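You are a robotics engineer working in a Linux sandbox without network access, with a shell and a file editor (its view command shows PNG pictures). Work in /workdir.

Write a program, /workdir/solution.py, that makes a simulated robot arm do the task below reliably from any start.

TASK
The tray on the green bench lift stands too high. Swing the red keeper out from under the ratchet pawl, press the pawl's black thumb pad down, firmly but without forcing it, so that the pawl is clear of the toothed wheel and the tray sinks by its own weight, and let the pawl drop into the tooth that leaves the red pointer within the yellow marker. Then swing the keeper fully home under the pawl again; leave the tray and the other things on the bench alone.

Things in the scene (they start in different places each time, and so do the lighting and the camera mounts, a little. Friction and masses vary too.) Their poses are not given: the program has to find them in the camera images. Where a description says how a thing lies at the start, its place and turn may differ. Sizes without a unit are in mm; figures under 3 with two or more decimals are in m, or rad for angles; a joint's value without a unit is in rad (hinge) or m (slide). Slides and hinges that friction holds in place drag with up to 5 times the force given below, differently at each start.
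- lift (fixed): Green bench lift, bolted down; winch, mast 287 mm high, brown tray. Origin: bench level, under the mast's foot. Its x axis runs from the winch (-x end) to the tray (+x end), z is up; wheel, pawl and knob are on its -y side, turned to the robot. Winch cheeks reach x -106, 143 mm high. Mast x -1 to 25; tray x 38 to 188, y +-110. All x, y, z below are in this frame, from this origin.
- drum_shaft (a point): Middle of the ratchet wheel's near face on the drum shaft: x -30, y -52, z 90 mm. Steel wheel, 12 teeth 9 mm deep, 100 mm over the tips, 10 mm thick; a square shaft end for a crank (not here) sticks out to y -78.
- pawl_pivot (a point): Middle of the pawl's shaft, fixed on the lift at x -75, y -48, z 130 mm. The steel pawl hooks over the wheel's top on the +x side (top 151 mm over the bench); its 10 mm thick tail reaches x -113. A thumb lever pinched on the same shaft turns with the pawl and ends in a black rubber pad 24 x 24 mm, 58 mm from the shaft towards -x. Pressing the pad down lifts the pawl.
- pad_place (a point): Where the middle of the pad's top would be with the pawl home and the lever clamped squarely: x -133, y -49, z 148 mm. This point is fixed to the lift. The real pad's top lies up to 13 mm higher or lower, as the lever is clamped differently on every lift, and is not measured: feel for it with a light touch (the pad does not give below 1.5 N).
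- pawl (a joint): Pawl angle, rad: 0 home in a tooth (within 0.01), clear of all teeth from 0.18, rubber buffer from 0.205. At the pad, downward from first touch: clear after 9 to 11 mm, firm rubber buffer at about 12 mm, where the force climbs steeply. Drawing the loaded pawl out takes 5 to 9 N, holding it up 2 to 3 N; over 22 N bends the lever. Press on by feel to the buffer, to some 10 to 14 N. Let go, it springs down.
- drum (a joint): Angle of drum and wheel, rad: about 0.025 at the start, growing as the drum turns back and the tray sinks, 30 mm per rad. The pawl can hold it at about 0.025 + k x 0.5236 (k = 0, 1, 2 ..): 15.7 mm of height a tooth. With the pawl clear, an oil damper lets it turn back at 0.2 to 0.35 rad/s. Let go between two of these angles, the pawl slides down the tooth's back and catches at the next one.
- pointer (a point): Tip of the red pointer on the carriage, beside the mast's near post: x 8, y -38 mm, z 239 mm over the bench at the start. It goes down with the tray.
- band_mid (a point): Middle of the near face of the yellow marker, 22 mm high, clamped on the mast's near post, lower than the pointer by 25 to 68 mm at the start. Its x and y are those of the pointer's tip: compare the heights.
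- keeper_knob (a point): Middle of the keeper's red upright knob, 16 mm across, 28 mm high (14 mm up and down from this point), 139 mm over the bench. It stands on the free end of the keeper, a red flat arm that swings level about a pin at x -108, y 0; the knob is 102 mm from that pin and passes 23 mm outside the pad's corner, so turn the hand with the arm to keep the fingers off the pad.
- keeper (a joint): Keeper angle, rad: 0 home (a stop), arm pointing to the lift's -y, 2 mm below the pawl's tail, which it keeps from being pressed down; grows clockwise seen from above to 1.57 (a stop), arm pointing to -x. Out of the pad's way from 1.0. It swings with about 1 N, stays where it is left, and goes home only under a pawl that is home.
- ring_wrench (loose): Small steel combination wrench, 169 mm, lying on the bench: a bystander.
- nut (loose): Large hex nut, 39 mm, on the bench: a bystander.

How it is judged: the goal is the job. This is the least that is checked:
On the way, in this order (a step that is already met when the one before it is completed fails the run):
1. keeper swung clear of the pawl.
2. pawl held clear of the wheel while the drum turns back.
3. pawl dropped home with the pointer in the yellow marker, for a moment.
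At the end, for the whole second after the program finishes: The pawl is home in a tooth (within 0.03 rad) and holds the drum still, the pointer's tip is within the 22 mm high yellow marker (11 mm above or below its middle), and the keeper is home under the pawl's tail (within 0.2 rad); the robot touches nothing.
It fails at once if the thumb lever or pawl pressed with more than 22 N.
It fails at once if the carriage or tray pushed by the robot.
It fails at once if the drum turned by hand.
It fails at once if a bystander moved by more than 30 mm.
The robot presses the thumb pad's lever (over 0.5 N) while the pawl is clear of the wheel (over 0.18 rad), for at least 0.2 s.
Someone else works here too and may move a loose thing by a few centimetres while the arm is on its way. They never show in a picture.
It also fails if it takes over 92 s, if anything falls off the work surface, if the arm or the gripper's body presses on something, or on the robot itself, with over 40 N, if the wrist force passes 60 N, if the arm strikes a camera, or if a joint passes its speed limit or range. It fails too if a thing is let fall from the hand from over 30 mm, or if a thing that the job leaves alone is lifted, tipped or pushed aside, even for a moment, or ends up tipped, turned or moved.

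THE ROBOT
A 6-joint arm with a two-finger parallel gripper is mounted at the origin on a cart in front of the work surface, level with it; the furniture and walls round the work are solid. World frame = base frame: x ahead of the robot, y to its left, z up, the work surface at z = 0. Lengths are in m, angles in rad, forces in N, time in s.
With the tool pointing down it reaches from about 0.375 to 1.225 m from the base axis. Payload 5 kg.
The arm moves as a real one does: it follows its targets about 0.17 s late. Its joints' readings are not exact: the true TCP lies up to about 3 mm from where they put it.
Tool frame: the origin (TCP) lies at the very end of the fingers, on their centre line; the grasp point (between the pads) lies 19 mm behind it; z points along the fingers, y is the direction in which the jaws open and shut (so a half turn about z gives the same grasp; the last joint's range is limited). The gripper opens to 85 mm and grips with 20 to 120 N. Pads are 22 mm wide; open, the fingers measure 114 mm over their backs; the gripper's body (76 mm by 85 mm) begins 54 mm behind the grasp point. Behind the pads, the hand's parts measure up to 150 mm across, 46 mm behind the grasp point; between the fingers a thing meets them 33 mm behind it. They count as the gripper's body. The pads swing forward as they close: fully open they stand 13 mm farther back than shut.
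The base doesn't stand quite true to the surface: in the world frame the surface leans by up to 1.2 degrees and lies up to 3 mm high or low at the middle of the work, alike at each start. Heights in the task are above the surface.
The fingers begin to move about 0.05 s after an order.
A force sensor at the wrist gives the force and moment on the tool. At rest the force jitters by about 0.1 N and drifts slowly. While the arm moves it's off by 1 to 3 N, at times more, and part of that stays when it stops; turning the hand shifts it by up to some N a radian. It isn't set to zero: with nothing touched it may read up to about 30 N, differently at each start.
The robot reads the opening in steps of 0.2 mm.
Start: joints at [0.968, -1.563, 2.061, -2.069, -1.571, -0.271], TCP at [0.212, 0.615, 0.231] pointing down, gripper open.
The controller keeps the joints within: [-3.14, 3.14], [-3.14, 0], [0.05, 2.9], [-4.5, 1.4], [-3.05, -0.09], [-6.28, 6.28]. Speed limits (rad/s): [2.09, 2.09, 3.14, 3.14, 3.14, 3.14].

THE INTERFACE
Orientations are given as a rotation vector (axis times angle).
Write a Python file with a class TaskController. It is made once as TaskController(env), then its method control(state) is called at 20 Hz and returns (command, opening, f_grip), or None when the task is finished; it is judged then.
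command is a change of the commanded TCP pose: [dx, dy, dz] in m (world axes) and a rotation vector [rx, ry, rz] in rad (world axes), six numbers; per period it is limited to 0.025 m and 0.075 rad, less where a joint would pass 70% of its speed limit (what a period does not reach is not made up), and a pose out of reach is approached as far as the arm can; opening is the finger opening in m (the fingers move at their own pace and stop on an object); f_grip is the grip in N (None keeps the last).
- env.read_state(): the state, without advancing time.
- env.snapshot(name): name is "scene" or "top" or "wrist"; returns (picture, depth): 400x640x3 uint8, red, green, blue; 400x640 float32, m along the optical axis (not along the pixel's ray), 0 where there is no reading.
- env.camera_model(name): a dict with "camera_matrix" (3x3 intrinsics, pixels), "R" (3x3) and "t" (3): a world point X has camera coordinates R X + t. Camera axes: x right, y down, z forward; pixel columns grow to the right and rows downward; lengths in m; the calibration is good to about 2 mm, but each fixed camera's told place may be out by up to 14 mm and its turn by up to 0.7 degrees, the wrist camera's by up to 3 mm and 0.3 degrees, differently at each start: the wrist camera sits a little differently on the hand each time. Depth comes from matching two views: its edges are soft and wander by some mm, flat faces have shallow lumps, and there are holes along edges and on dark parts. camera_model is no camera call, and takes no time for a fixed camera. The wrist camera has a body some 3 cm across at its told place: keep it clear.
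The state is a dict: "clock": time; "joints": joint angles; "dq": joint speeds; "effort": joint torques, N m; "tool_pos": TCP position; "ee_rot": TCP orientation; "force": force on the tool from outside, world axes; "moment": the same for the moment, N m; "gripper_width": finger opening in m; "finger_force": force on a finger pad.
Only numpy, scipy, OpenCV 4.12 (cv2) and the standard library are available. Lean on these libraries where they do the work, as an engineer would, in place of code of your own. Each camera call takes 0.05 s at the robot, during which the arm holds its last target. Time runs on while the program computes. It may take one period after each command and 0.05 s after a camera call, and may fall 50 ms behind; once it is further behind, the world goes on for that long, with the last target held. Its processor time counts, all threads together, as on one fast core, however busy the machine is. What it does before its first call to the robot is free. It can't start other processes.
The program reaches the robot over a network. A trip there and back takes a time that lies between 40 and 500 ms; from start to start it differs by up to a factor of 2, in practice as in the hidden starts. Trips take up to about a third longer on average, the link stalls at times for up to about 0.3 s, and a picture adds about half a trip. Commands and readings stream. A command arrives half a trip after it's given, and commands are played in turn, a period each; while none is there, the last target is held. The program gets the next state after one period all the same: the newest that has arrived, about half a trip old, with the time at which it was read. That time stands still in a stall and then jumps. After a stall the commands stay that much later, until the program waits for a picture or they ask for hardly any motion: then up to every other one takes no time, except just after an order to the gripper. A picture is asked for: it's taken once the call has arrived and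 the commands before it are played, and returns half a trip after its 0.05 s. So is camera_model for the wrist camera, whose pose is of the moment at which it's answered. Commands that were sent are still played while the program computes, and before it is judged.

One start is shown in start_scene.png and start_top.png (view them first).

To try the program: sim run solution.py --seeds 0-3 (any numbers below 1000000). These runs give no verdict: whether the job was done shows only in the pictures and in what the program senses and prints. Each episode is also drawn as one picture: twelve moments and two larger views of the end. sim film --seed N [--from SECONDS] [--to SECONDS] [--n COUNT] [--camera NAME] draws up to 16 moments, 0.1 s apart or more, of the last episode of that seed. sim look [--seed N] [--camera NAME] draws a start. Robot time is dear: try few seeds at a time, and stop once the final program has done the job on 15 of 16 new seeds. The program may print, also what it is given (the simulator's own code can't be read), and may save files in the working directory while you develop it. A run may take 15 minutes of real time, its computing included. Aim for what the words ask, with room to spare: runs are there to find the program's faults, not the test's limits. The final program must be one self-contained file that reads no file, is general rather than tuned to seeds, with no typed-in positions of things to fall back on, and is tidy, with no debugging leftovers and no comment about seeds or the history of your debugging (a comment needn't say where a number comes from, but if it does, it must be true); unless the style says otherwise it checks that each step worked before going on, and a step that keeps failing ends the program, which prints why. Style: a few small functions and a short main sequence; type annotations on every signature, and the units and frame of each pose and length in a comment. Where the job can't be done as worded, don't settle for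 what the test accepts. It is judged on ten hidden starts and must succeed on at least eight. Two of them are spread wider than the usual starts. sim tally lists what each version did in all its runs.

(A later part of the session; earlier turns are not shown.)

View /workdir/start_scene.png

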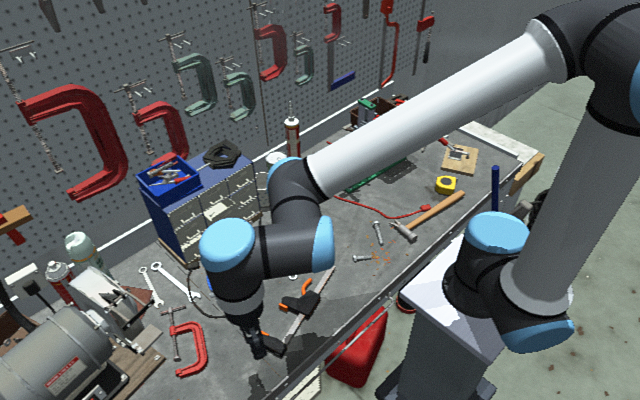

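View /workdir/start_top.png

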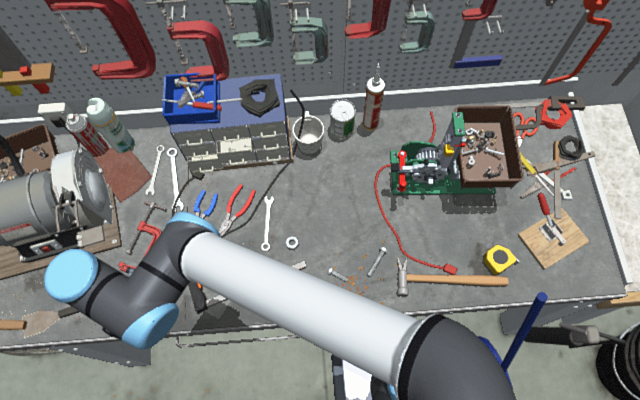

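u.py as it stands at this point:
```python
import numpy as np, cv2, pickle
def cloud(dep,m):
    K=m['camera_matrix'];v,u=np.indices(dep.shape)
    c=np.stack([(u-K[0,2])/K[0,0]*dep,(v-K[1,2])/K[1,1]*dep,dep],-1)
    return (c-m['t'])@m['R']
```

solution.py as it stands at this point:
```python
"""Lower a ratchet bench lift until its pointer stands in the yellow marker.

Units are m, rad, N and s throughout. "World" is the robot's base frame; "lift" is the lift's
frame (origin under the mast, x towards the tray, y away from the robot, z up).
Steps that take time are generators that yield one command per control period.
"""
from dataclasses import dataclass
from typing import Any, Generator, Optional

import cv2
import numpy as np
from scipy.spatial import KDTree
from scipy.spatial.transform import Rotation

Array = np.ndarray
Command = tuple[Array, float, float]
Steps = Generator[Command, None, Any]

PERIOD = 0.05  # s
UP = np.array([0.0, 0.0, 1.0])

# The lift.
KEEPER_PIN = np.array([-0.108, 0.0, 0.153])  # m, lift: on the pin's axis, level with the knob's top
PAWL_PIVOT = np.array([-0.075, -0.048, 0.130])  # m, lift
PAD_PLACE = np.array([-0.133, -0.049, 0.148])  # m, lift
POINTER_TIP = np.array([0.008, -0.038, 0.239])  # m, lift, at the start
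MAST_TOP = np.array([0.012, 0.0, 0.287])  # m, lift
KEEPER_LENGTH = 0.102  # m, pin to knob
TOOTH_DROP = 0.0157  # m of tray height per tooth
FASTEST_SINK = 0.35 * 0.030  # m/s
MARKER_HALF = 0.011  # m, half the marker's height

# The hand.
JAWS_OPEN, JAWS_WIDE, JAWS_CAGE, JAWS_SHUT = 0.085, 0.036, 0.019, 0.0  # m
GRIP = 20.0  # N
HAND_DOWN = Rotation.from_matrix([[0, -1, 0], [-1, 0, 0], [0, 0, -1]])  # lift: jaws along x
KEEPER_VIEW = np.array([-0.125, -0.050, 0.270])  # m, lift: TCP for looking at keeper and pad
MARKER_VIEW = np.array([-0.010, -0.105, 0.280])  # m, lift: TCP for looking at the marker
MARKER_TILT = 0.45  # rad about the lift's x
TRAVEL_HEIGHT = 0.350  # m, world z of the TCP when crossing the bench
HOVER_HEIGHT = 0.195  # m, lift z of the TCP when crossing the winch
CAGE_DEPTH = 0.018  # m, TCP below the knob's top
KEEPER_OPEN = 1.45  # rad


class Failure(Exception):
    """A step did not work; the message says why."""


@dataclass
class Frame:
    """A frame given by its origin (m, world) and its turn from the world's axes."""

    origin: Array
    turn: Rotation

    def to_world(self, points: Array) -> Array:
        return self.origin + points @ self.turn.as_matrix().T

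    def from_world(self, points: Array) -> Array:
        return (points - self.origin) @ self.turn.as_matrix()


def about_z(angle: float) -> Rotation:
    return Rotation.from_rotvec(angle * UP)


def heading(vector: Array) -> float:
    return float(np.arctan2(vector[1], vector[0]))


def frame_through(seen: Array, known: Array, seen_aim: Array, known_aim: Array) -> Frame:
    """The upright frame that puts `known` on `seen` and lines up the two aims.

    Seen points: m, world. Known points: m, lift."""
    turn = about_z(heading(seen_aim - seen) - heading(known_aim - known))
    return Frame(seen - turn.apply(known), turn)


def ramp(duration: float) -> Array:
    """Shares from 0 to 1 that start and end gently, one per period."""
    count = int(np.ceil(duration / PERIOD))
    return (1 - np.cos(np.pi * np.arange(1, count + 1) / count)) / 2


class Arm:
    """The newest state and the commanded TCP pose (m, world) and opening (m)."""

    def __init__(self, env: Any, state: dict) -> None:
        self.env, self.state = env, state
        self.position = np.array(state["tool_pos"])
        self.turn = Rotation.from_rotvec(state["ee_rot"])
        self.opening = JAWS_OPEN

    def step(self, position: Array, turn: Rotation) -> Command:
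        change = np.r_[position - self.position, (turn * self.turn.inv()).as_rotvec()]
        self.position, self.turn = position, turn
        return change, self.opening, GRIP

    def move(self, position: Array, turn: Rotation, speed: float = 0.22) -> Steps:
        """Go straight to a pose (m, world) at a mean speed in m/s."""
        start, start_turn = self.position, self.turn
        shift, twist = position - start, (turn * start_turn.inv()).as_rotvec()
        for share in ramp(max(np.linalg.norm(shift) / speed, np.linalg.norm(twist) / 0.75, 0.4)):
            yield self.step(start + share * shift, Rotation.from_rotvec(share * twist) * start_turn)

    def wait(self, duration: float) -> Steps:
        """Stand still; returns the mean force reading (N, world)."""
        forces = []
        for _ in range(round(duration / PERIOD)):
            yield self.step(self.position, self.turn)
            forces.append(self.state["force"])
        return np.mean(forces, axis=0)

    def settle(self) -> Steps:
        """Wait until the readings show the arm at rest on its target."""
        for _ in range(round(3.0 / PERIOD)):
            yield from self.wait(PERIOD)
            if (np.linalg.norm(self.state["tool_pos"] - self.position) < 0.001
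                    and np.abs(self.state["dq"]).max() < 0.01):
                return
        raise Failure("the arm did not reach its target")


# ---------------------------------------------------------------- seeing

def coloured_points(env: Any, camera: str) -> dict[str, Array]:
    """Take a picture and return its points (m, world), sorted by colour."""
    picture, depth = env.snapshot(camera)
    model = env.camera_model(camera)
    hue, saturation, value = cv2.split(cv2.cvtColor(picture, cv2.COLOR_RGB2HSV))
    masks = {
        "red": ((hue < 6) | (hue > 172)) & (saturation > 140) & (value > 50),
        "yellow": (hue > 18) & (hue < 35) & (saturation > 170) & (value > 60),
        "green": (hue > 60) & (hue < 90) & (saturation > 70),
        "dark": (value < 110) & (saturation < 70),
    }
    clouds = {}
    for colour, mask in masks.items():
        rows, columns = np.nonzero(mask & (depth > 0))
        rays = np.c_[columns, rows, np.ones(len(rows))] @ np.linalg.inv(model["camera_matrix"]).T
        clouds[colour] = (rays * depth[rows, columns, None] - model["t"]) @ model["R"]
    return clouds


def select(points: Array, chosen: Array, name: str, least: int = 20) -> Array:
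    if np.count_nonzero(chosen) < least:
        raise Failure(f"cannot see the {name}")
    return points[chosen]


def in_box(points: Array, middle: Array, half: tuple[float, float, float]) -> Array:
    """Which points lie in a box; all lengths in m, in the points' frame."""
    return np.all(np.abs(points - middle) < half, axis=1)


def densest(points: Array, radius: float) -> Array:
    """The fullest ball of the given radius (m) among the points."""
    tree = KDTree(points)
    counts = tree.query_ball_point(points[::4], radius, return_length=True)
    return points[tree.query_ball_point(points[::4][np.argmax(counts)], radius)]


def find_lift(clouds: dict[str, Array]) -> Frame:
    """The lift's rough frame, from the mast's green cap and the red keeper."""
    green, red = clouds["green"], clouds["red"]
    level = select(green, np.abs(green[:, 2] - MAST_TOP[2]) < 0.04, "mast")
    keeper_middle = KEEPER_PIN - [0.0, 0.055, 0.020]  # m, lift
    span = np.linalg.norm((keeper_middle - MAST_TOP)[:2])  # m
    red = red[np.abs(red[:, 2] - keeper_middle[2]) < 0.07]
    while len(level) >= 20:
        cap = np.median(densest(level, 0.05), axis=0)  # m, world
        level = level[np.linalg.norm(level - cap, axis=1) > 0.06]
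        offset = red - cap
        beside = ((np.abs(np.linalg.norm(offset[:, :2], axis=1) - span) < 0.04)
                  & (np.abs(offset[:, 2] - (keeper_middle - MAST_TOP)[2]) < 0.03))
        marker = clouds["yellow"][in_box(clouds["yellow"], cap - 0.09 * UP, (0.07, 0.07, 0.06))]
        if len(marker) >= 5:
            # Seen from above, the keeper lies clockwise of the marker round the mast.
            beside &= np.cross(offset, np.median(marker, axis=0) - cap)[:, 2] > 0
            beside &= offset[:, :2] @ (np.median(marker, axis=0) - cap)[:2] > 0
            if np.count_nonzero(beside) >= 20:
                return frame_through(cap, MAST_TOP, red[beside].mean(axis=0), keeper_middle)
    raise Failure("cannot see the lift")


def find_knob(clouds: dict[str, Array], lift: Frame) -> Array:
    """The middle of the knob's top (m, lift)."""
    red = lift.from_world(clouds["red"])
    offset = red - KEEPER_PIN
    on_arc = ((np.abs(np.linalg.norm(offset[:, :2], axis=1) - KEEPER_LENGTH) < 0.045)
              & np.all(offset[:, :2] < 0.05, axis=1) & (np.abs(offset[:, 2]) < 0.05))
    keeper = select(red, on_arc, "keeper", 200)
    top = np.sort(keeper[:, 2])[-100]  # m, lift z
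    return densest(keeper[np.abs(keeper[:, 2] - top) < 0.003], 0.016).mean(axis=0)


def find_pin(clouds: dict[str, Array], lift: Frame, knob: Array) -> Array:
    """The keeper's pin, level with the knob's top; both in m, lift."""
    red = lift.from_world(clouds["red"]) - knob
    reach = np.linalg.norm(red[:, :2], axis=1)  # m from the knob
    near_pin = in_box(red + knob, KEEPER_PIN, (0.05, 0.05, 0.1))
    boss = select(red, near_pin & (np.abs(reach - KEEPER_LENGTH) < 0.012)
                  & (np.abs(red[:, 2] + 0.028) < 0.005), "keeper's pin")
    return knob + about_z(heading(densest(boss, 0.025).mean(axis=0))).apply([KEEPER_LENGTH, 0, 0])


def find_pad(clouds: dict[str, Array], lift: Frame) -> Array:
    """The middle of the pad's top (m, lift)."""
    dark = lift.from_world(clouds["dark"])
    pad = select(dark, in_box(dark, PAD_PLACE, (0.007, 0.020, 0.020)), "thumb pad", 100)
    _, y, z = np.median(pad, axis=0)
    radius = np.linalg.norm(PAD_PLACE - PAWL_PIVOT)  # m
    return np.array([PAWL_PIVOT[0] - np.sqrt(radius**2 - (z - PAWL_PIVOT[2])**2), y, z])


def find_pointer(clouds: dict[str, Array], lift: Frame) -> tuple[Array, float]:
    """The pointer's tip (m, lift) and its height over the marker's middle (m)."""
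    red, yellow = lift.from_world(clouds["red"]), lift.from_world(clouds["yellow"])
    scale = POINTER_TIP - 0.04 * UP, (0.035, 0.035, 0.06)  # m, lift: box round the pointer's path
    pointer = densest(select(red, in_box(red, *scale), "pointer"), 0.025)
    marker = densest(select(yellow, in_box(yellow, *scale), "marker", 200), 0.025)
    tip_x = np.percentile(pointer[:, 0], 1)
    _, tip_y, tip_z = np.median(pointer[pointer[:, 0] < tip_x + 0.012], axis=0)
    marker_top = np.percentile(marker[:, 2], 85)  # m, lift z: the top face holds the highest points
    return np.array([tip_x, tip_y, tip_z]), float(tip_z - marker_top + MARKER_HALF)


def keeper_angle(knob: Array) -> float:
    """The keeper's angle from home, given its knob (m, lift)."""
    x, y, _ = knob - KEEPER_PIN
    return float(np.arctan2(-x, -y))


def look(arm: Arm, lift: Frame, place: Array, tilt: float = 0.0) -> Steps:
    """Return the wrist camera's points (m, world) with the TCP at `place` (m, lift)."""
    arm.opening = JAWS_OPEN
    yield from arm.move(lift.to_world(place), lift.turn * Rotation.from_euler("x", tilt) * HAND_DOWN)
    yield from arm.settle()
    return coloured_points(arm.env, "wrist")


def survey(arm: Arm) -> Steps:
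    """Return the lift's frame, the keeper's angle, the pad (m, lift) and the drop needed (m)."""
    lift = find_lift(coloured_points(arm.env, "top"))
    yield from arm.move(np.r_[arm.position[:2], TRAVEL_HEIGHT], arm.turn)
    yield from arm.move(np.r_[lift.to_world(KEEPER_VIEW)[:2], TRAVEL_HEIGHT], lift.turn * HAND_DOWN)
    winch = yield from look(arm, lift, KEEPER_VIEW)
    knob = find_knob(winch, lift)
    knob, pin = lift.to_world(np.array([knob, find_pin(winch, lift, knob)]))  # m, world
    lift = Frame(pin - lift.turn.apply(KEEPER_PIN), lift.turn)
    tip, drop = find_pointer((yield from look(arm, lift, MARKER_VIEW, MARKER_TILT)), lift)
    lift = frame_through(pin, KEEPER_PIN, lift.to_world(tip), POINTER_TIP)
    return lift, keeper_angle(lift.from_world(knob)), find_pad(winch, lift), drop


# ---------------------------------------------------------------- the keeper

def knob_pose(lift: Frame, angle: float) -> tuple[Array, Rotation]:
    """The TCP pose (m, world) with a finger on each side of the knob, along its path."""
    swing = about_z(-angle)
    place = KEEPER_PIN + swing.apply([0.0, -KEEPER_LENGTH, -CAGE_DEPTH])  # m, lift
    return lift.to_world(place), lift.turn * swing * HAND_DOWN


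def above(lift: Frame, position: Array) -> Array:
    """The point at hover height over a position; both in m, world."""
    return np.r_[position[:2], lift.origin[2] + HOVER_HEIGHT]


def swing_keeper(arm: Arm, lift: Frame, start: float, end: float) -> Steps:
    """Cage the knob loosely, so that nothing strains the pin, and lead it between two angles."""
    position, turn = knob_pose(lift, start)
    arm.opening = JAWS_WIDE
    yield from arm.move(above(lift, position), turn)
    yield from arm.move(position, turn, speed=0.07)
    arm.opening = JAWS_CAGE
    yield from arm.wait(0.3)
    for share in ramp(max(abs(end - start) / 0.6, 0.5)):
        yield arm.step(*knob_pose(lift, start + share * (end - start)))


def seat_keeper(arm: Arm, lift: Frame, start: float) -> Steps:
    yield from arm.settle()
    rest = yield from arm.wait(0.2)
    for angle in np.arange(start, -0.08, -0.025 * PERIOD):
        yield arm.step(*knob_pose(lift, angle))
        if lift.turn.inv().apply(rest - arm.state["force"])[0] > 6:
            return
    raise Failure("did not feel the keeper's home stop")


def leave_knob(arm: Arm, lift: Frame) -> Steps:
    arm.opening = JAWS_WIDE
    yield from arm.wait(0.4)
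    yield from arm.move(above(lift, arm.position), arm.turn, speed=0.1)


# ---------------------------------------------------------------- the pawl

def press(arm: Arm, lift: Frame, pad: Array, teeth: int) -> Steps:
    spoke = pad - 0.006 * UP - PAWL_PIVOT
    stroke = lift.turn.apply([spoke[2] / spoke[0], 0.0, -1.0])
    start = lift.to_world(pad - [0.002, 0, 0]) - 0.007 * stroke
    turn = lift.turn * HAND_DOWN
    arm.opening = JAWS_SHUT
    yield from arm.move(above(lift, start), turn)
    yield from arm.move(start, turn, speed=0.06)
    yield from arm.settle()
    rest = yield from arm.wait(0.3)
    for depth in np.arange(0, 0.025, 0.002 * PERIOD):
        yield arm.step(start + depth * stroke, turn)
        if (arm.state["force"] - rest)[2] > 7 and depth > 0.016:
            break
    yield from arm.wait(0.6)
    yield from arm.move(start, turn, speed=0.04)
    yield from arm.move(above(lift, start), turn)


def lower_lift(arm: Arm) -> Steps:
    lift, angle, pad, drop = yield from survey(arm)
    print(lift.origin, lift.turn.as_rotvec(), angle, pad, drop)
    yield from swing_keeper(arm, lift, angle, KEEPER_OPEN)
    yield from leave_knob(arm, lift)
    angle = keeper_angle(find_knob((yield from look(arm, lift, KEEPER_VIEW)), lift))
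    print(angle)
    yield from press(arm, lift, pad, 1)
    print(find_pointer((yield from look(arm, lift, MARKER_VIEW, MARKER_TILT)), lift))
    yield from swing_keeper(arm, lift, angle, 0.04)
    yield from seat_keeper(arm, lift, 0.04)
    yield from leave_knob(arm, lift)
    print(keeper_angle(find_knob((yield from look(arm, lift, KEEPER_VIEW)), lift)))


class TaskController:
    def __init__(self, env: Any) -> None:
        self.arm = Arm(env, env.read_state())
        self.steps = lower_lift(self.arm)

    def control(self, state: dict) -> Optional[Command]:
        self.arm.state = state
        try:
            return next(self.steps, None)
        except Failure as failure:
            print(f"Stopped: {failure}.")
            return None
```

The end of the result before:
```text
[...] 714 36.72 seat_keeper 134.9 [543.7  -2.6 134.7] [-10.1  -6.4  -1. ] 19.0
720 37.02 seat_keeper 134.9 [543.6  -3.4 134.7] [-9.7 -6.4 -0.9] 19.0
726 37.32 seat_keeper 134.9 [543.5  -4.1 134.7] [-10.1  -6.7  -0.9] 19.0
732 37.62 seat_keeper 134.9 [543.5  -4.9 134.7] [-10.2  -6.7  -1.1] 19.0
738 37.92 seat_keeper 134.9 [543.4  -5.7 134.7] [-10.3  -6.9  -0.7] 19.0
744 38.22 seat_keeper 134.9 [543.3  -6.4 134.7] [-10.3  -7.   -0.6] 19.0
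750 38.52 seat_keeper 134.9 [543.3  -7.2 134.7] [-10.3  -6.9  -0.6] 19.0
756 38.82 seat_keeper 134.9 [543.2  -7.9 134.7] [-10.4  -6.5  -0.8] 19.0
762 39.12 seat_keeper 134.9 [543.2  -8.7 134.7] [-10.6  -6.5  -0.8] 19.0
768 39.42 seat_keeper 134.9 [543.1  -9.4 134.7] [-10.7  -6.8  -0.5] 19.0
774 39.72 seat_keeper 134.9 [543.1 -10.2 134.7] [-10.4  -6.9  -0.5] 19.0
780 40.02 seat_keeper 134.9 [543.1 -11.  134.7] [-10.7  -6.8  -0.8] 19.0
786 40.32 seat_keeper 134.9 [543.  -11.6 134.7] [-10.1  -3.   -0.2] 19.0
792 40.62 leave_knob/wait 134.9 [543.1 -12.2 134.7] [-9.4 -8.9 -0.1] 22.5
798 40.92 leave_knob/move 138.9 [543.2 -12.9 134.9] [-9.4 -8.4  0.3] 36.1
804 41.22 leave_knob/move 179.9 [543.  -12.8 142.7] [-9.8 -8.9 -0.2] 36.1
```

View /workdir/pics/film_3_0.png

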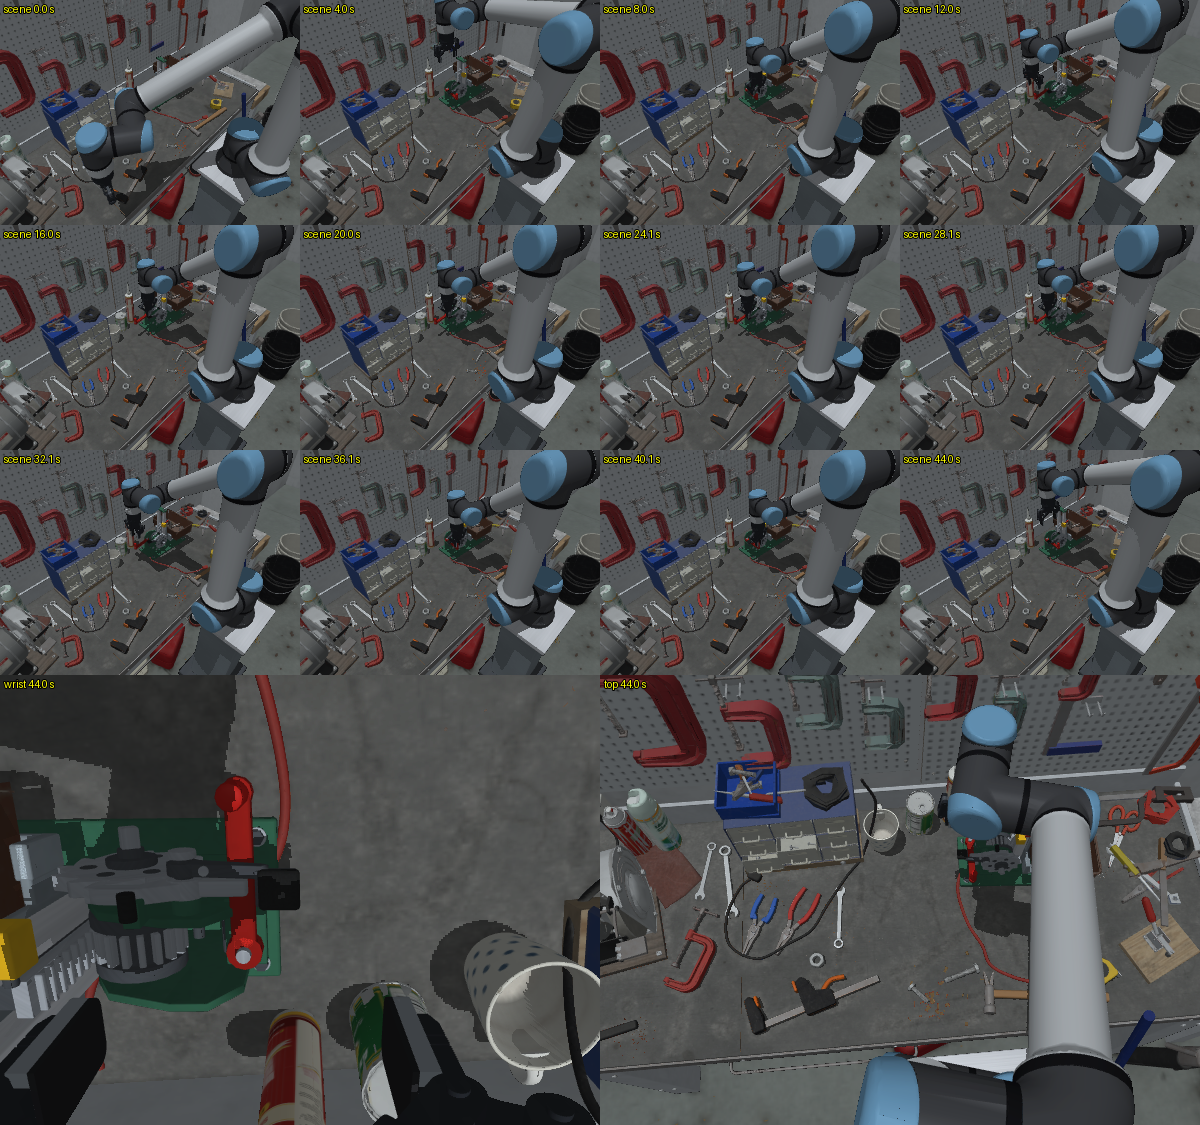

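```bash
cd /workdir; cat > ed.py <<'E'
s=open('solution.py').read()
s=s[:s.index('def survey(')]
s=s.replace('import Any, Generator','import Any, Callable, Generator')
s=s.replace('[-0.125, -0.050, 0.270]','[-0.130, -0.070, 0.270]').replace('[-0.010, -0.105, 0.280]','[-0.010, -0.112, 0.285]')
s=s.replace('speed: float = 0.22','speed: float = 0.14')
s=s.replace('FASTEST_SINK = 0.35 * 0.030  # m/s\n','TOOTH_TIME_FAST, TOOTH_TIME_SLOW = 0.5236 / 0.35, 0.5236 / 0.2  # s per tooth, pawl clear\n')
s=s.replace('KEEPER_OPEN = 1.45  # rad\n','''
# Swinging the keeper.
KEEPER_OPEN, KEEPER_NEARLY_HOME = 1.32, 0.07  # rad, where the swings end
KEEPER_IS_CLEAR, KEEPER_IS_HOME = 1.15, 0.08  # rad, what the picture must show afterwards
STOP_FORCE, JAM_FORCE = 6.5, 20.0  # N

# Pressing the pad; depths are downward from first touch.
PAD_GAP = 0.009  # m over the pad as seen, where feeling for it starts
SAFE_DEPTH, MAX_DEPTH = 0.008, 0.017  # m: pawl still in its tooth; buffer overdue
FREE_TO_BUFFER = 0.0025  # m from the pawl coming free to a firm press on the buffer
TOUCH_FORCE, FREE_FORCE = 2.0, 3.7  # N: contact; below this the pawl carries no load
FIRM_FORCE, PRESS_FORCE, EASE_FORCE, ABORT_FORCE = 10.0, 12.0, 13.5, 17.0  # N
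BUFFER_STIFFNESS, ARM_STIFFNESS = 13e3, 20e3  # N/m
HOLD_SHARE, HOLD_MARGIN = 0.92, 0.55  # share of the fastest descent; s for stalls and letting go
''')
s=s.replace('''def about_z(''','''@dataclass
class Stroke:
    """What has been felt of the pad's travel."""

    touch: Array  # m, world: the TCP at first touch
    slope: Array  # world: TCP shift per unit of depth, following the pad's arc
    known: float = SAFE_DEPTH  # m of depth that can be pressed without feeling
    free: float = np.inf  # m of depth at which the drum starts to turn

    def at(self, depth: float) -> Array:
        return self.touch + depth * self.slope


def about_z(''')
s=s.replace('''        """Stand still; returns the mean force reading (N, world)."""
        forces = []
        for _ in range(round(duration / PERIOD)):
            yield self.step(self.position, self.turn)
            forces.append(self.state["force"])
        return np.mean(forces, axis=0)
''','''        for _ in range(round(duration / PERIOD)):
            yield self.step(self.position, self.turn)
''')
s=s.replace('''        self.opening = JAWS_OPEN

''','''        self.opening = JAWS_OPEN
        self.force_zero = np.zeros(3)  # N, tool axes, as the sensor's offset turns with the hand

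    def force(self) -> Array:
        """The contact force on the tool (N, world)."""
        return self.state["force"] - Rotation.from_rotvec(self.state["ee_rot"]).apply(self.force_zero)

''')
s=s.replace('''reach its target")
''','''reach its target")

    def tare(self) -> Steps:
        """Come to rest and take the present force as zero."""
        yield from self.settle()
        readings = []
        for _ in range(8):
            yield from self.wait(PERIOD)
            readings.append(self.state["force"])
        self.force_zero = self.turn.inv().apply(np.median(readings, axis=0))
''')
s+='''def look_at_keeper(arm: Arm, lift: Frame) -> Steps:
    """Return the keeper's angle."""
    return keeper_angle(find_knob((yield from look(arm, lift, KEEPER_VIEW)), lift))


def look_at_pointer(arm: Arm, lift: Frame) -> Steps:
    """Return the pointer's tip (m, lift) and its height over the marker's middle (m)."""
    return find_pointer((yield from look(arm, lift, MARKER_VIEW, MARKER_TILT)), lift)


def go_to_lift(arm: Arm) -> Steps:
    """Bring the hand over the winch; returns the lift's rough frame."""
    lift = find_lift(coloured_points(arm.env, "top"))
    over_winch = np.r_[lift.to_world(KEEPER_VIEW)[:2], TRAVEL_HEIGHT]  # m, world
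    yield from arm.move(np.r_[arm.position[:2], TRAVEL_HEIGHT], arm.turn)
    yield from arm.move(over_winch, lift.turn * HAND_DOWN, speed=0.2)
    return lift


def survey(arm: Arm, rough: Frame) -> Steps:
    """Return the lift's frame and the middle of the pad's top (m, lift), seen from close by."""
    winch = yield from look(arm, rough, KEEPER_VIEW)
    pin = rough.to_world(find_pin(winch, rough, find_knob(winch, rough)))  # m, world
    pinned = Frame(pin - rough.turn.apply(KEEPER_PIN), rough.turn)
    tip, _ = yield from look_at_pointer(arm, pinned)
    if abs(np.linalg.norm(tip - KEEPER_PIN) - np.linalg.norm(POINTER_TIP - KEEPER_PIN)) > 0.012:
        raise Failure("the keeper and the pointer as seen do not fit the lift's shape")
    lift = frame_through(pin, KEEPER_PIN, pinned.to_world(tip), POINTER_TIP)
    return lift, find_pad(winch, lift)


# ---------------------------------------------------------------- the keeper

def knob_pose(lift: Frame, angle: float) -> tuple[Array, Rotation]:
    """The TCP pose (m, world) with a finger on each side of the knob, along its path."""
    swing = about_z(-angle)
    place = KEEPER_PIN + swing.apply([0.0, -KEEPER_LENGTH, -CAGE_DEPTH])  # m, lift
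    return lift.to_world(place), lift.turn * swing * HAND_DOWN


def above(lift: Frame, position: Array) -> Array:
    """The point at hover height over a position; both in m, world."""
    return np.r_[position[:2], lift.origin[2] + HOVER_HEIGHT]


def swing_keeper(arm: Arm, lift: Frame, end: float) -> Steps:
    """Cage the knob loosely, so that nothing strains the pin, and lead it to an angle."""
    start = yield from look_at_keeper(arm, lift)
    position, turn = knob_pose(lift, start)
    arm.opening = JAWS_WIDE
    yield from arm.move(above(lift, position), turn)
    yield from arm.move(position, turn, speed=0.07)
    yield from arm.tare()
    arm.opening = JAWS_CAGE
    yield from arm.wait(0.3)
    for share in ramp(max(abs(end - start) / 0.5, 0.5)):
        yield arm.step(*knob_pose(lift, start + share * (end - start)))
        if np.linalg.norm(arm.force()) > JAM_FORCE:
            raise Failure("the keeper jams")


def seat_keeper(arm: Arm, lift: Frame) -> Steps:
    """Creep on with the caged knob until the home stop pushes back."""
    yield from arm.tare()
    for angle in np.arange(KEEPER_NEARLY_HOME, -0.13, -0.025 * PERIOD):
        yield arm.step(*knob_pose(lift, angle))
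        if lift.turn.inv().apply(arm.force())[0] < -STOP_FORCE:
            return
    raise Failure("did not feel the keeper's home stop")


def leave_knob(arm: Arm, lift: Frame) -> Steps:
    """Let go of the knob; returns the angle at which the keeper is then seen."""
    arm.opening = JAWS_WIDE
    yield from arm.wait(0.4)
    yield from arm.move(above(lift, arm.position), arm.turn, speed=0.1)
    return (yield from look_at_keeper(arm, lift))


def open_keeper(arm: Arm, lift: Frame) -> Steps:
    yield from swing_keeper(arm, lift, KEEPER_OPEN)
    angle = yield from leave_knob(arm, lift)
    if angle < KEEPER_IS_CLEAR:
        raise Failure(f"the keeper opened only to {angle:.2f} rad")
    print(f"Keeper open at {angle:.2f} rad.")


def close_keeper(arm: Arm, lift: Frame) -> Steps:
    yield from swing_keeper(arm, lift, KEEPER_NEARLY_HOME)
    yield from seat_keeper(arm, lift)
    angle = yield from leave_knob(arm, lift)
    if angle > KEEPER_IS_HOME:
        raise Failure(f"the keeper stands {angle:.2f} rad short of home")
    print(f"Keeper home at {angle:.2f} rad.")


# ---------------------------------------------------------------- the pawl

def reach_pad(arm: Arm, lift: Frame, position: Array) -> Steps:
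    """Bring the shut fingers down to a position (m, world) just over the pad."""
    arm.opening = JAWS_SHUT
    yield from arm.move(above(lift, position), lift.turn * HAND_DOWN)
    yield from arm.move(position, arm.turn, speed=0.06)
    yield from arm.tare()


def feel_for_pad(arm: Arm, lift: Frame, pad: Array) -> Steps:
    """Creep down onto the pad seen at `pad` (m, lift); returns the stroke that starts there."""
    spoke = pad - 0.006 * UP - PAWL_PIVOT  # m, lift: shaft to pad, half way down
    slope = lift.turn.apply([spoke[2] / spoke[0], 0.0, -1.0])
    seen = Stroke(lift.to_world(pad - [0.002, 0.0, 0.0]), slope)
    yield from reach_pad(arm, lift, seen.at(-PAD_GAP))
    for depth in np.arange(-PAD_GAP, SAFE_DEPTH, 0.003 * PERIOD):
        yield arm.step(seen.at(depth), arm.turn)
        if arm.force()[2] > TOUCH_FORCE:
            return Stroke(seen.at(seen.touch[2] - arm.state["tool_pos"][2]), slope)
    raise Failure("did not feel the thumb pad")


def next_depth(depth: float, reached: float, force: float) -> float:
    """The next depth to command, given the last one, the measured one (m) and the force (N).

    The command never leads the reading by more than would give PRESS_FORCE if the buffer began
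    right there, so late readings slow the press down instead of overloading the lever."""
    if force > EASE_FORCE:
        return depth - 0.0005 * PERIOD
    if force > PRESS_FORCE:
        return depth
    lead = PRESS_FORCE / ARM_STIFFNESS + (PRESS_FORCE - force) / BUFFER_STIFFNESS  # m
    return float(np.clip(reached + lead, depth, depth + 0.005 * PERIOD))


def press_pad(arm: Arm, stroke: Stroke, teeth: int) -> Steps:
    """Hold the pawl on its buffer so briefly that even the fastest drum passes at most `teeth`.

    Updates the stroke with what is felt; returns the last force on the pad (N)."""
    hold = teeth * TOOTH_TIME_FAST * HOLD_SHARE - HOLD_MARGIN  # s
    start = stroke.touch[2] - arm.position[2]  # m of depth
    depths = list(start + (stroke.known - start) * ramp(1.4))  # m, one per period
    for depth in depths:
        yield arm.step(stroke.at(depth), arm.turn)
    force = arm.force()[2]
    while np.count_nonzero(np.array(depths) > stroke.free) * PERIOD < hold:
        force, reached = arm.force()[2], stroke.touch[2] - arm.state["tool_pos"][2]
        if force > ABORT_FORCE or reached > MAX_DEPTH or len(depths) * PERIOD > hold + 10.0:
            raise Failure(f"the pad feels wrong: {force:.1f} N at {reached * 1e3:.1f} mm")
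        if np.isinf(stroke.free) and reached > SAFE_DEPTH:
            if force < FREE_FORCE:
                stroke.free = reached
            elif force > FIRM_FORCE:
                stroke.free = reached - FREE_TO_BUFFER
        depths.append(next_depth(depths[-1], reached, force))
        yield arm.step(stroke.at(depths[-1]), arm.turn)
    stroke.known = depths[-1] - 0.0001
    return force


def release_pad(arm: Arm, lift: Frame, stroke: Stroke) -> Steps:
    """Let the pawl drop, and give the slowest drum the time to run on to the next tooth."""
    yield from arm.move(stroke.at(-0.003), arm.turn, speed=0.04)
    yield from arm.move(above(lift, arm.position), arm.turn)
    yield from arm.wait(TOOTH_TIME_SLOW - 1.2)  # The moves up to the next picture take the rest.


def lower_tray(arm: Arm, lift: Frame, pad: Array) -> Steps:
    """Press and look in turn until the tooth nearest to the marker's middle holds the tray.

    The tray cannot be raised again, so each press errs on the short side. `pad`: m, lift."""
    stroke = None
    for _ in range(6):
        _, height = yield from look_at_pointer(arm, lift)
        print(f"Pointer {height * 1e3:+.1f} mm from the marker's middle.")
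        if height < -MARKER_HALF:
            raise Failure("the pointer is below the marker and the tray cannot be raised")
        teeth = round(height / TOOTH_DROP)
        if teeth <= 0:
            return
        if stroke is None:
            stroke = yield from feel_for_pad(arm, lift, pad)
        else:
            yield from reach_pad(arm, lift, stroke.at(-0.003))
        force = yield from press_pad(arm, stroke, teeth)
        yield from release_pad(arm, lift, stroke)
        print(f"Pad pressed with {force:.1f} N.")
    raise Failure("the tray does not sink to the marker")


# ---------------------------------------------------------------- the job

def attempt(step: Callable[..., Steps], arm: Arm, *arguments: Any) -> Steps:
    """Run a step; if it fails, lift the hand clear and try again, up to three times in all."""
    for _ in range(3):
        try:
            return (yield from step(arm, *arguments))
        except Failure as failure:
            reason = f"{step.__name__} failed: {failure}"
            print(f"{reason}.")
            clear = np.r_[arm.position[:2], max(arm.position[2], HOVER_HEIGHT)]  # m, world
            yield from arm.move(clear, arm.turn)
    raise Failure(reason)


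def lower_lift(arm: Arm) -> Steps:
    rough = yield from attempt(go_to_lift, arm)
    lift, pad = yield from attempt(survey, arm, rough)
    yield from attempt(open_keeper, arm, lift)
    yield from attempt(lower_tray, arm, lift, pad)
    yield from attempt(close_keeper, arm, lift)
    print("Done.")


class TaskController:
    def __init__(self, env: Any) -> None:
        self.arm = Arm(env, env.read_state())
        self.steps = lower_lift(self.arm)

    def control(self, state: dict) -> Optional[Command]:
        self.arm.state = state
        try:
            return next(self.steps, None)
        except Failure as failure:
            print(f"Giving up: {failure}.")
            return None
'''
open('solution.py','w').write(s)
E
python3 ed.py
cat >> tail.py <<'E'
_sv=survey
def survey(arm,rough):
    l,p=yield from _sv(arm,rough)
    print('DBG lift',l.origin.round(3),'yaw',np.degrees(l.turn.as_rotvec()[2]).round(1),'rough err',((rough.to_world(KEEPER_PIN)-l.to_world(KEEPER_PIN))*1e3).round(),np.degrees((rough.turn*l.turn.inv()).as_rotvec()[2]).round(1),'pad',(p*1e3).round(1),'q',arm.state['joints'].round(2))
    return l,p
_pp=press_pad
def press_pad(arm,stroke,teeth):
    g=_pp(arm,stroke,teeth);F=[]
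    while True:
        try: c=next(g)
        except StopIteration as e:
            F=np.array(F); print('DBG teeth',teeth,'free %.1f known %.1f maxFz %.1f maxF %.1f t>10N %.2f'%(stroke.free*1e3,stroke.known*1e3,F[:,2].max(),np.linalg.norm(F,axis=1).max(),(F[:,2]>10).sum()*.05),'touch z %.1f'%(stroke.touch[2]*1e3)); return e.value
        yield c; F.append(arm.force())
E
cat solution.py tail.py > dbg.py; sim run dbg.py --seeds 1,4,5
```

```text
seed 1: ran (51.88 s)
  peaks (forces smoothed over 0.04 s; joint_speed as a share of its limit): {'wrist_N': 12.63, 'joint_speed': 0.55}
  printed:
    DBG lift [ 0.588 -0.074 -0.002] yaw -74.9 rough err [ -8.  19. -11.] -4.2 pad [-133.   -50.5  148.1] q [-0.81 -2.16  2.48 -2.14 -1.2  -4.1 ]
    Keeper open at 1.29 rad.
    Pointer +33.8 mm from the marker's middle.
    DBG teeth 2 free 10.2 known 13.0 maxFz 12.2 maxF 12.7 t>10N 1.15 touch z 146.2
    Pad pressed with 12.0 N.
    Pointer +2.7 mm from the marker's middle.
    Keeper home at -0.02 rad.
    Done.
    tag 2358
seed 4: ran (50.01 s)
  peaks (forces smoothed over 0.04 s; joint_speed as a share of its limit): {'wrist_N': 11.87, 'joint_speed': 0.47}
  printed:
    DBG lift [ 0.557  0.022 -0.003] yaw -103.8 rough err [ -8.  -8. -14.] -6.4 pad [-135.   -49.6  139.3] q [-0.18 -2.17  2.52 -2.37 -1.65 -2.99]
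    Keeper open at 1.28 rad.
    Pointer +34.3 mm from the marker's middle.
    DBG teeth 2 free 10.6 known 13.4 maxFz 11.7 maxF 12.1 t>10N 1.15 touch z 138.7
    Pad pressed with 11.6 N.
    Pointer +3.5 mm from the marker's middle.
    Keeper home at 0.00 rad.
    Done.
    tag 17829
seed 5: ran (10.08 s)
  peaks (forces smoothed over 0.04 s; joint_speed as a share of its limit): {'wrist_N': 0.98, 'joint_speed': 0.4}
  printed:
    survey failed: cannot see the keeper's pin.
    survey failed: cannot see the keeper's pin.
    survey failed: cannot see the keeper's pin.
    Giving up: survey failed: cannot see the keeper's pin.
    tag 3621
seed 1 drawn, picture: /workdir/pics/film_6_1.png
seed 4 drawn, picture: /workdir/pics/film_6_4.png
seed 5 drawn, picture: /workdir/pics/film_6_5.png
3 run
```

```bash
cd /workdir; cat > a3.py <<'E'
from u import *
import sys, solution as S
np.set_printoptions(suppress=True,precision=4)
class E:
    def __init__(s,p): s.p=p
    def snapshot(s,n): return s.p[1]
    def camera_model(s,n): return s.p[2]
def cl(p): return S.coloured_points(E(p),'')
if __name__=='__main__':
    log,pics=pickle.load(open(f'd/r_{sys.argv[1]}.pkl','rb'))
    r=S.find_lift(cl(pics[0]));print(r.origin,np.degrees(r.turn.as_rotvec()))
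    print(S.find_knob(cl(pics[1]),r))
    cv2.imwrite('d/m.png',np.hstack([cv2.resize(pics[0][1][0][70:203,340:540],(600,400)),pics[1][1][0]])[...,::-1])
    P=cloud(pics[0][1][1],pics[0][2]); Q=P[70:135,355:378].reshape(-1,3);Q=Q[(Q[:,0]<.8)&(Q[:,2]<.5)]; print(Q[np.argsort(Q[:,2])[::-1][:300:30]])
E
python3 a3.py 3621
```

View /workdir/d/m.png

```text
[ 0.6399 -0.1576 -0.0122] [  -0.       -0.     -111.7465]
[-0.191   0.0478  0.1729]
[[ 0.7811 -0.0045  0.2767]
 [ 0.773   0.0004  0.2497]
 [ 0.7675  0.0003  0.235 ]
 [ 0.7675 -0.0086  0.2244]
 [ 0.7659  0.0076  0.2159]
 [ 0.7552 -0.0021  0.2106]
 [ 0.7819  0.0102  0.2081]
 [ 0.7804  0.0103  0.2055]
 [ 0.7657 -0.0211  0.2017]
 [ 0.7821 -0.0241  0.1969]]
```

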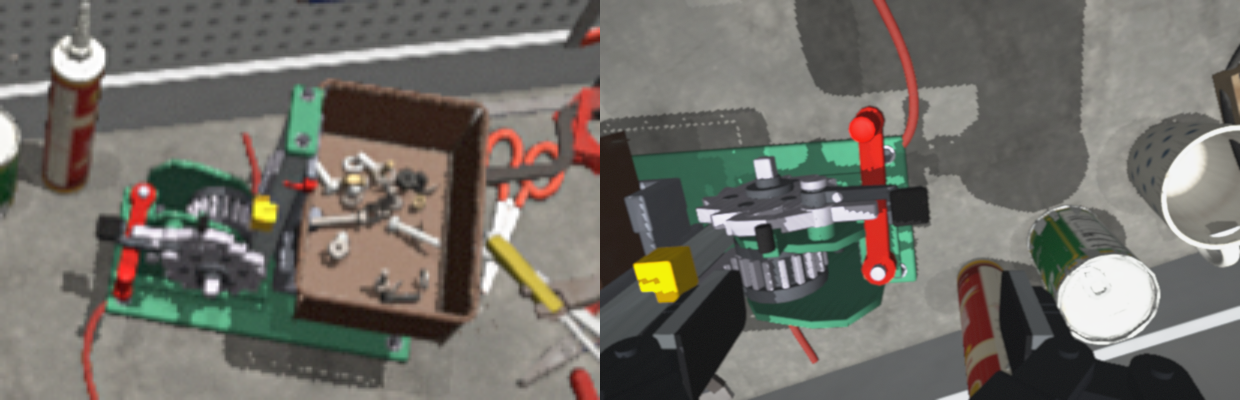

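```bash
cd /workdir; cat > ed.py <<'E'
s=open('solution.py').read()
a=s.index('def find_knob(');b=s.index('def find_pin(')
s=s[:a]+'''def keeper_angle(points: Array) -> Array:
    """The angle from home, round the keeper's pin, of one or more points (m, lift)."""
    offset = points - KEEPER_PIN
    return np.arctan2(-offset[..., 0], -offset[..., 1])


def find_knob(clouds: dict[str, Array], lift: Frame, max_angle: float, slack: float) -> Array:
    """The middle of the knob's top (m, lift), sought within `slack` (m) of its arc."""
    red = lift.from_world(clouds["red"])
    offset = red - KEEPER_PIN
    on_arc = ((np.abs(np.linalg.norm(offset[:, :2], axis=1) - KEEPER_LENGTH) < slack)
              & (np.abs(keeper_angle(red) - max_angle / 2) < max_angle / 2 + slack / KEEPER_LENGTH)
              & (np.abs(offset[:, 2]) < slack))
    knob = select(red, on_arc, "keeper's knob", 200)
    top = np.sort(knob[:, 2])[-100]  # m, lift z, ignoring stray points
    return densest(knob[np.abs(knob[:, 2] - top) < 0.003], 0.016).mean(axis=0)


'''+s[b:]
a=s.index('def keeper_angle(knob');b=s.index('def look(')
s=s[:a]+s[b:]
s=s.replace('''    return keeper_angle(find_knob((yield from look(arm, lift, KEEPER_VIEW)), lift))''','''    winch = yield from look(arm, lift, KEEPER_VIEW)
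    return float(keeper_angle(find_knob(winch, lift, max_angle=np.pi / 2, slack=0.016)))''')
s=s.replace('''    pin = rough.to_world(find_pin(winch, rough, find_knob(winch, rough)))''','''    knob = find_knob(winch, rough, max_angle=0.3, slack=0.05)  # m, rough lift frame
    pin = rough.to_world(find_pin(winch, rough, knob))''')
s=s.replace('[0.0, 0.055, 0.020]','[0.0, 0.044, 0.020]').replace('= 1.32, 0.07','= 1.24, 0.07').replace('= 1.15, 0.08','= 1.10, 0.08')
open('solution.py','w').write(s)
E
python3 ed.py; cat solution.py tail.py > dbg.py; sim run dbg.py --seeds 5,2,3,6
```

```text
seed 5: ran (73.06 s, 0.05 s of it while the program computed)
  peaks (forces smoothed over 0.04 s; joint_speed as a share of its limit): {'wrist_N': 11.69, 'joint_speed': 0.41}
  printed:
    DBG lift [ 0.648 -0.15  -0.002] yaw -106.6 rough err [ -8.  -7. -10.] -0.6 pad [-134.7  -49.2  141. ] q [-0.58 -1.95  2.42 -2.47 -1.45 -3.39]
    open_keeper failed: the keeper jams.
    Keeper open at 1.18 rad.
    Pointer +60.5 mm from the marker's middle.
    DBG teeth 4 free 10.5 known 13.4 maxFz 11.5 maxF 12.0 t>10N 3.85 touch z 140.6
    Pad pressed with 11.3 N.
    Pointer +13.2 mm from the marker's middle.
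    DBG teeth 1 free 10.5 known 13.4 maxFz 10.9 maxF 11.4 t>10N 0.20 touch z 140.6
    Pad pressed with 10.8 N.
    Pointer -2.2 mm from the marker's middle.
    close_keeper failed: the keeper jams.
    Keeper home at 0.01 rad.
    Done.
    tag 3621
seed 2: ran (63.0 s)
  peaks (forces smoothed over 0.04 s; joint_speed as a share of its limit): {'wrist_N': 14.02, 'joint_speed': 0.43}
  printed:
    DBG lift [ 0.603 -0.153 -0.   ] yaw -104.7 rough err [-1.  1.  6.] 0.2 pad [-130.1  -50.7  155.6] q [-0.69 -2.07  2.47 -2.38 -1.39 -3.54]
    Keeper open at 1.22 rad.
    Pointer +60.6 mm from the marker's middle.
    DBG teeth 4 free 8.4 known 14.4 maxFz 12.9 maxF 14.2 t>10N 3.00 touch z 155.2
    Pad pressed with 12.6 N.
    Pointer +14.0 mm from the marker's middle.
    DBG teeth 1 free 8.4 known 14.4 maxFz 9.9 maxF 11.0 t>10N 0.00 touch z 155.2
    Pad pressed with 8.8 N.
    Pointer -2.0 mm from the marker's middle.
    Keeper home at -0.02 rad.
    Done.
    tag 586
seed 3: ran (61.9 s, 0.07 s of it while the program computed)
  peaks (forces smoothed over 0.04 s; joint_speed as a share of its limit): {'wrist_N': 12.42, 'joint_speed': 0.51}
  printed:
    DBG lift [ 0.612 -0.092 -0.   ] yaw -87.9 rough err [-7. -6.  3.] 2.3 pad [-134.3  -49.7  143.2] q [-0.72 -2.07  2.45 -2.28 -1.26 -3.89]
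    Keeper open at 1.20 rad.
    Pointer +48.9 mm from the marker's middle.
    DBG teeth 3 free 10.7 known 13.5 maxFz 12.1 maxF 12.6 t>10N 2.60 touch z 141.8
    Pad pressed with 11.9 N.
    Pointer +17.5 mm from the marker's middle.
    DBG teeth 1 free 10.7 known 13.4 maxFz 11.6 maxF 12.1 t>10N 0.25 touch z 141.8
    Pad pressed with 11.3 N.
    Pointer +2.0 mm from the marker's middle.
    Keeper home at -0.02 rad.
    Done.
    tag 7209
seed 6: ran (77.86 s, 0.05 s of it while the program computed)
  peaks (forces smoothed over 0.04 s; joint_speed as a share of its limit): {'wrist_N': 13.67, 'joint_speed': 0.51}
  printed:
    DBG lift [ 0.541 -0.14  -0.   ] yaw -95.2 rough err [-11.  -3.   1.] 3.2 pad [-134.   -50.4  144.5] q [-0.93 -2.25  2.51 -2.13 -1.23 -3.98]
    open_keeper failed: the keeper jams.
    Keeper open at 1.21 rad.
    Pointer +40.5 mm from the marker's middle.
    DBG teeth 3 free 10.8 known 13.6 maxFz 12.3 maxF 12.9 t>10N 2.50 touch z 142.2
    Pad pressed with 12.0 N.
    Pointer +9.0 mm from the marker's middle.
    DBG teeth 1 free 10.8 known 13.6 maxFz 10.6 maxF 11.1 t>10N 0.10 touch z 142.2
    Pad pressed with 10.2 N.
    Pointer -6.6 mm from the marker's middle.
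    close_keeper failed: the keeper jams.
    Keeper home at -0.02 rad.
    Done.
    tag 8131
seed 2 drawn, picture: /workdir/pics/film_10_2.png
seed 3 drawn, picture: /workdir/pics/film_10_3.png
seed 5 drawn, picture: /workdir/pics/film_10_5.png
seed 6 drawn, picture: /workdir/pics/film_10_6.png
4 run
```

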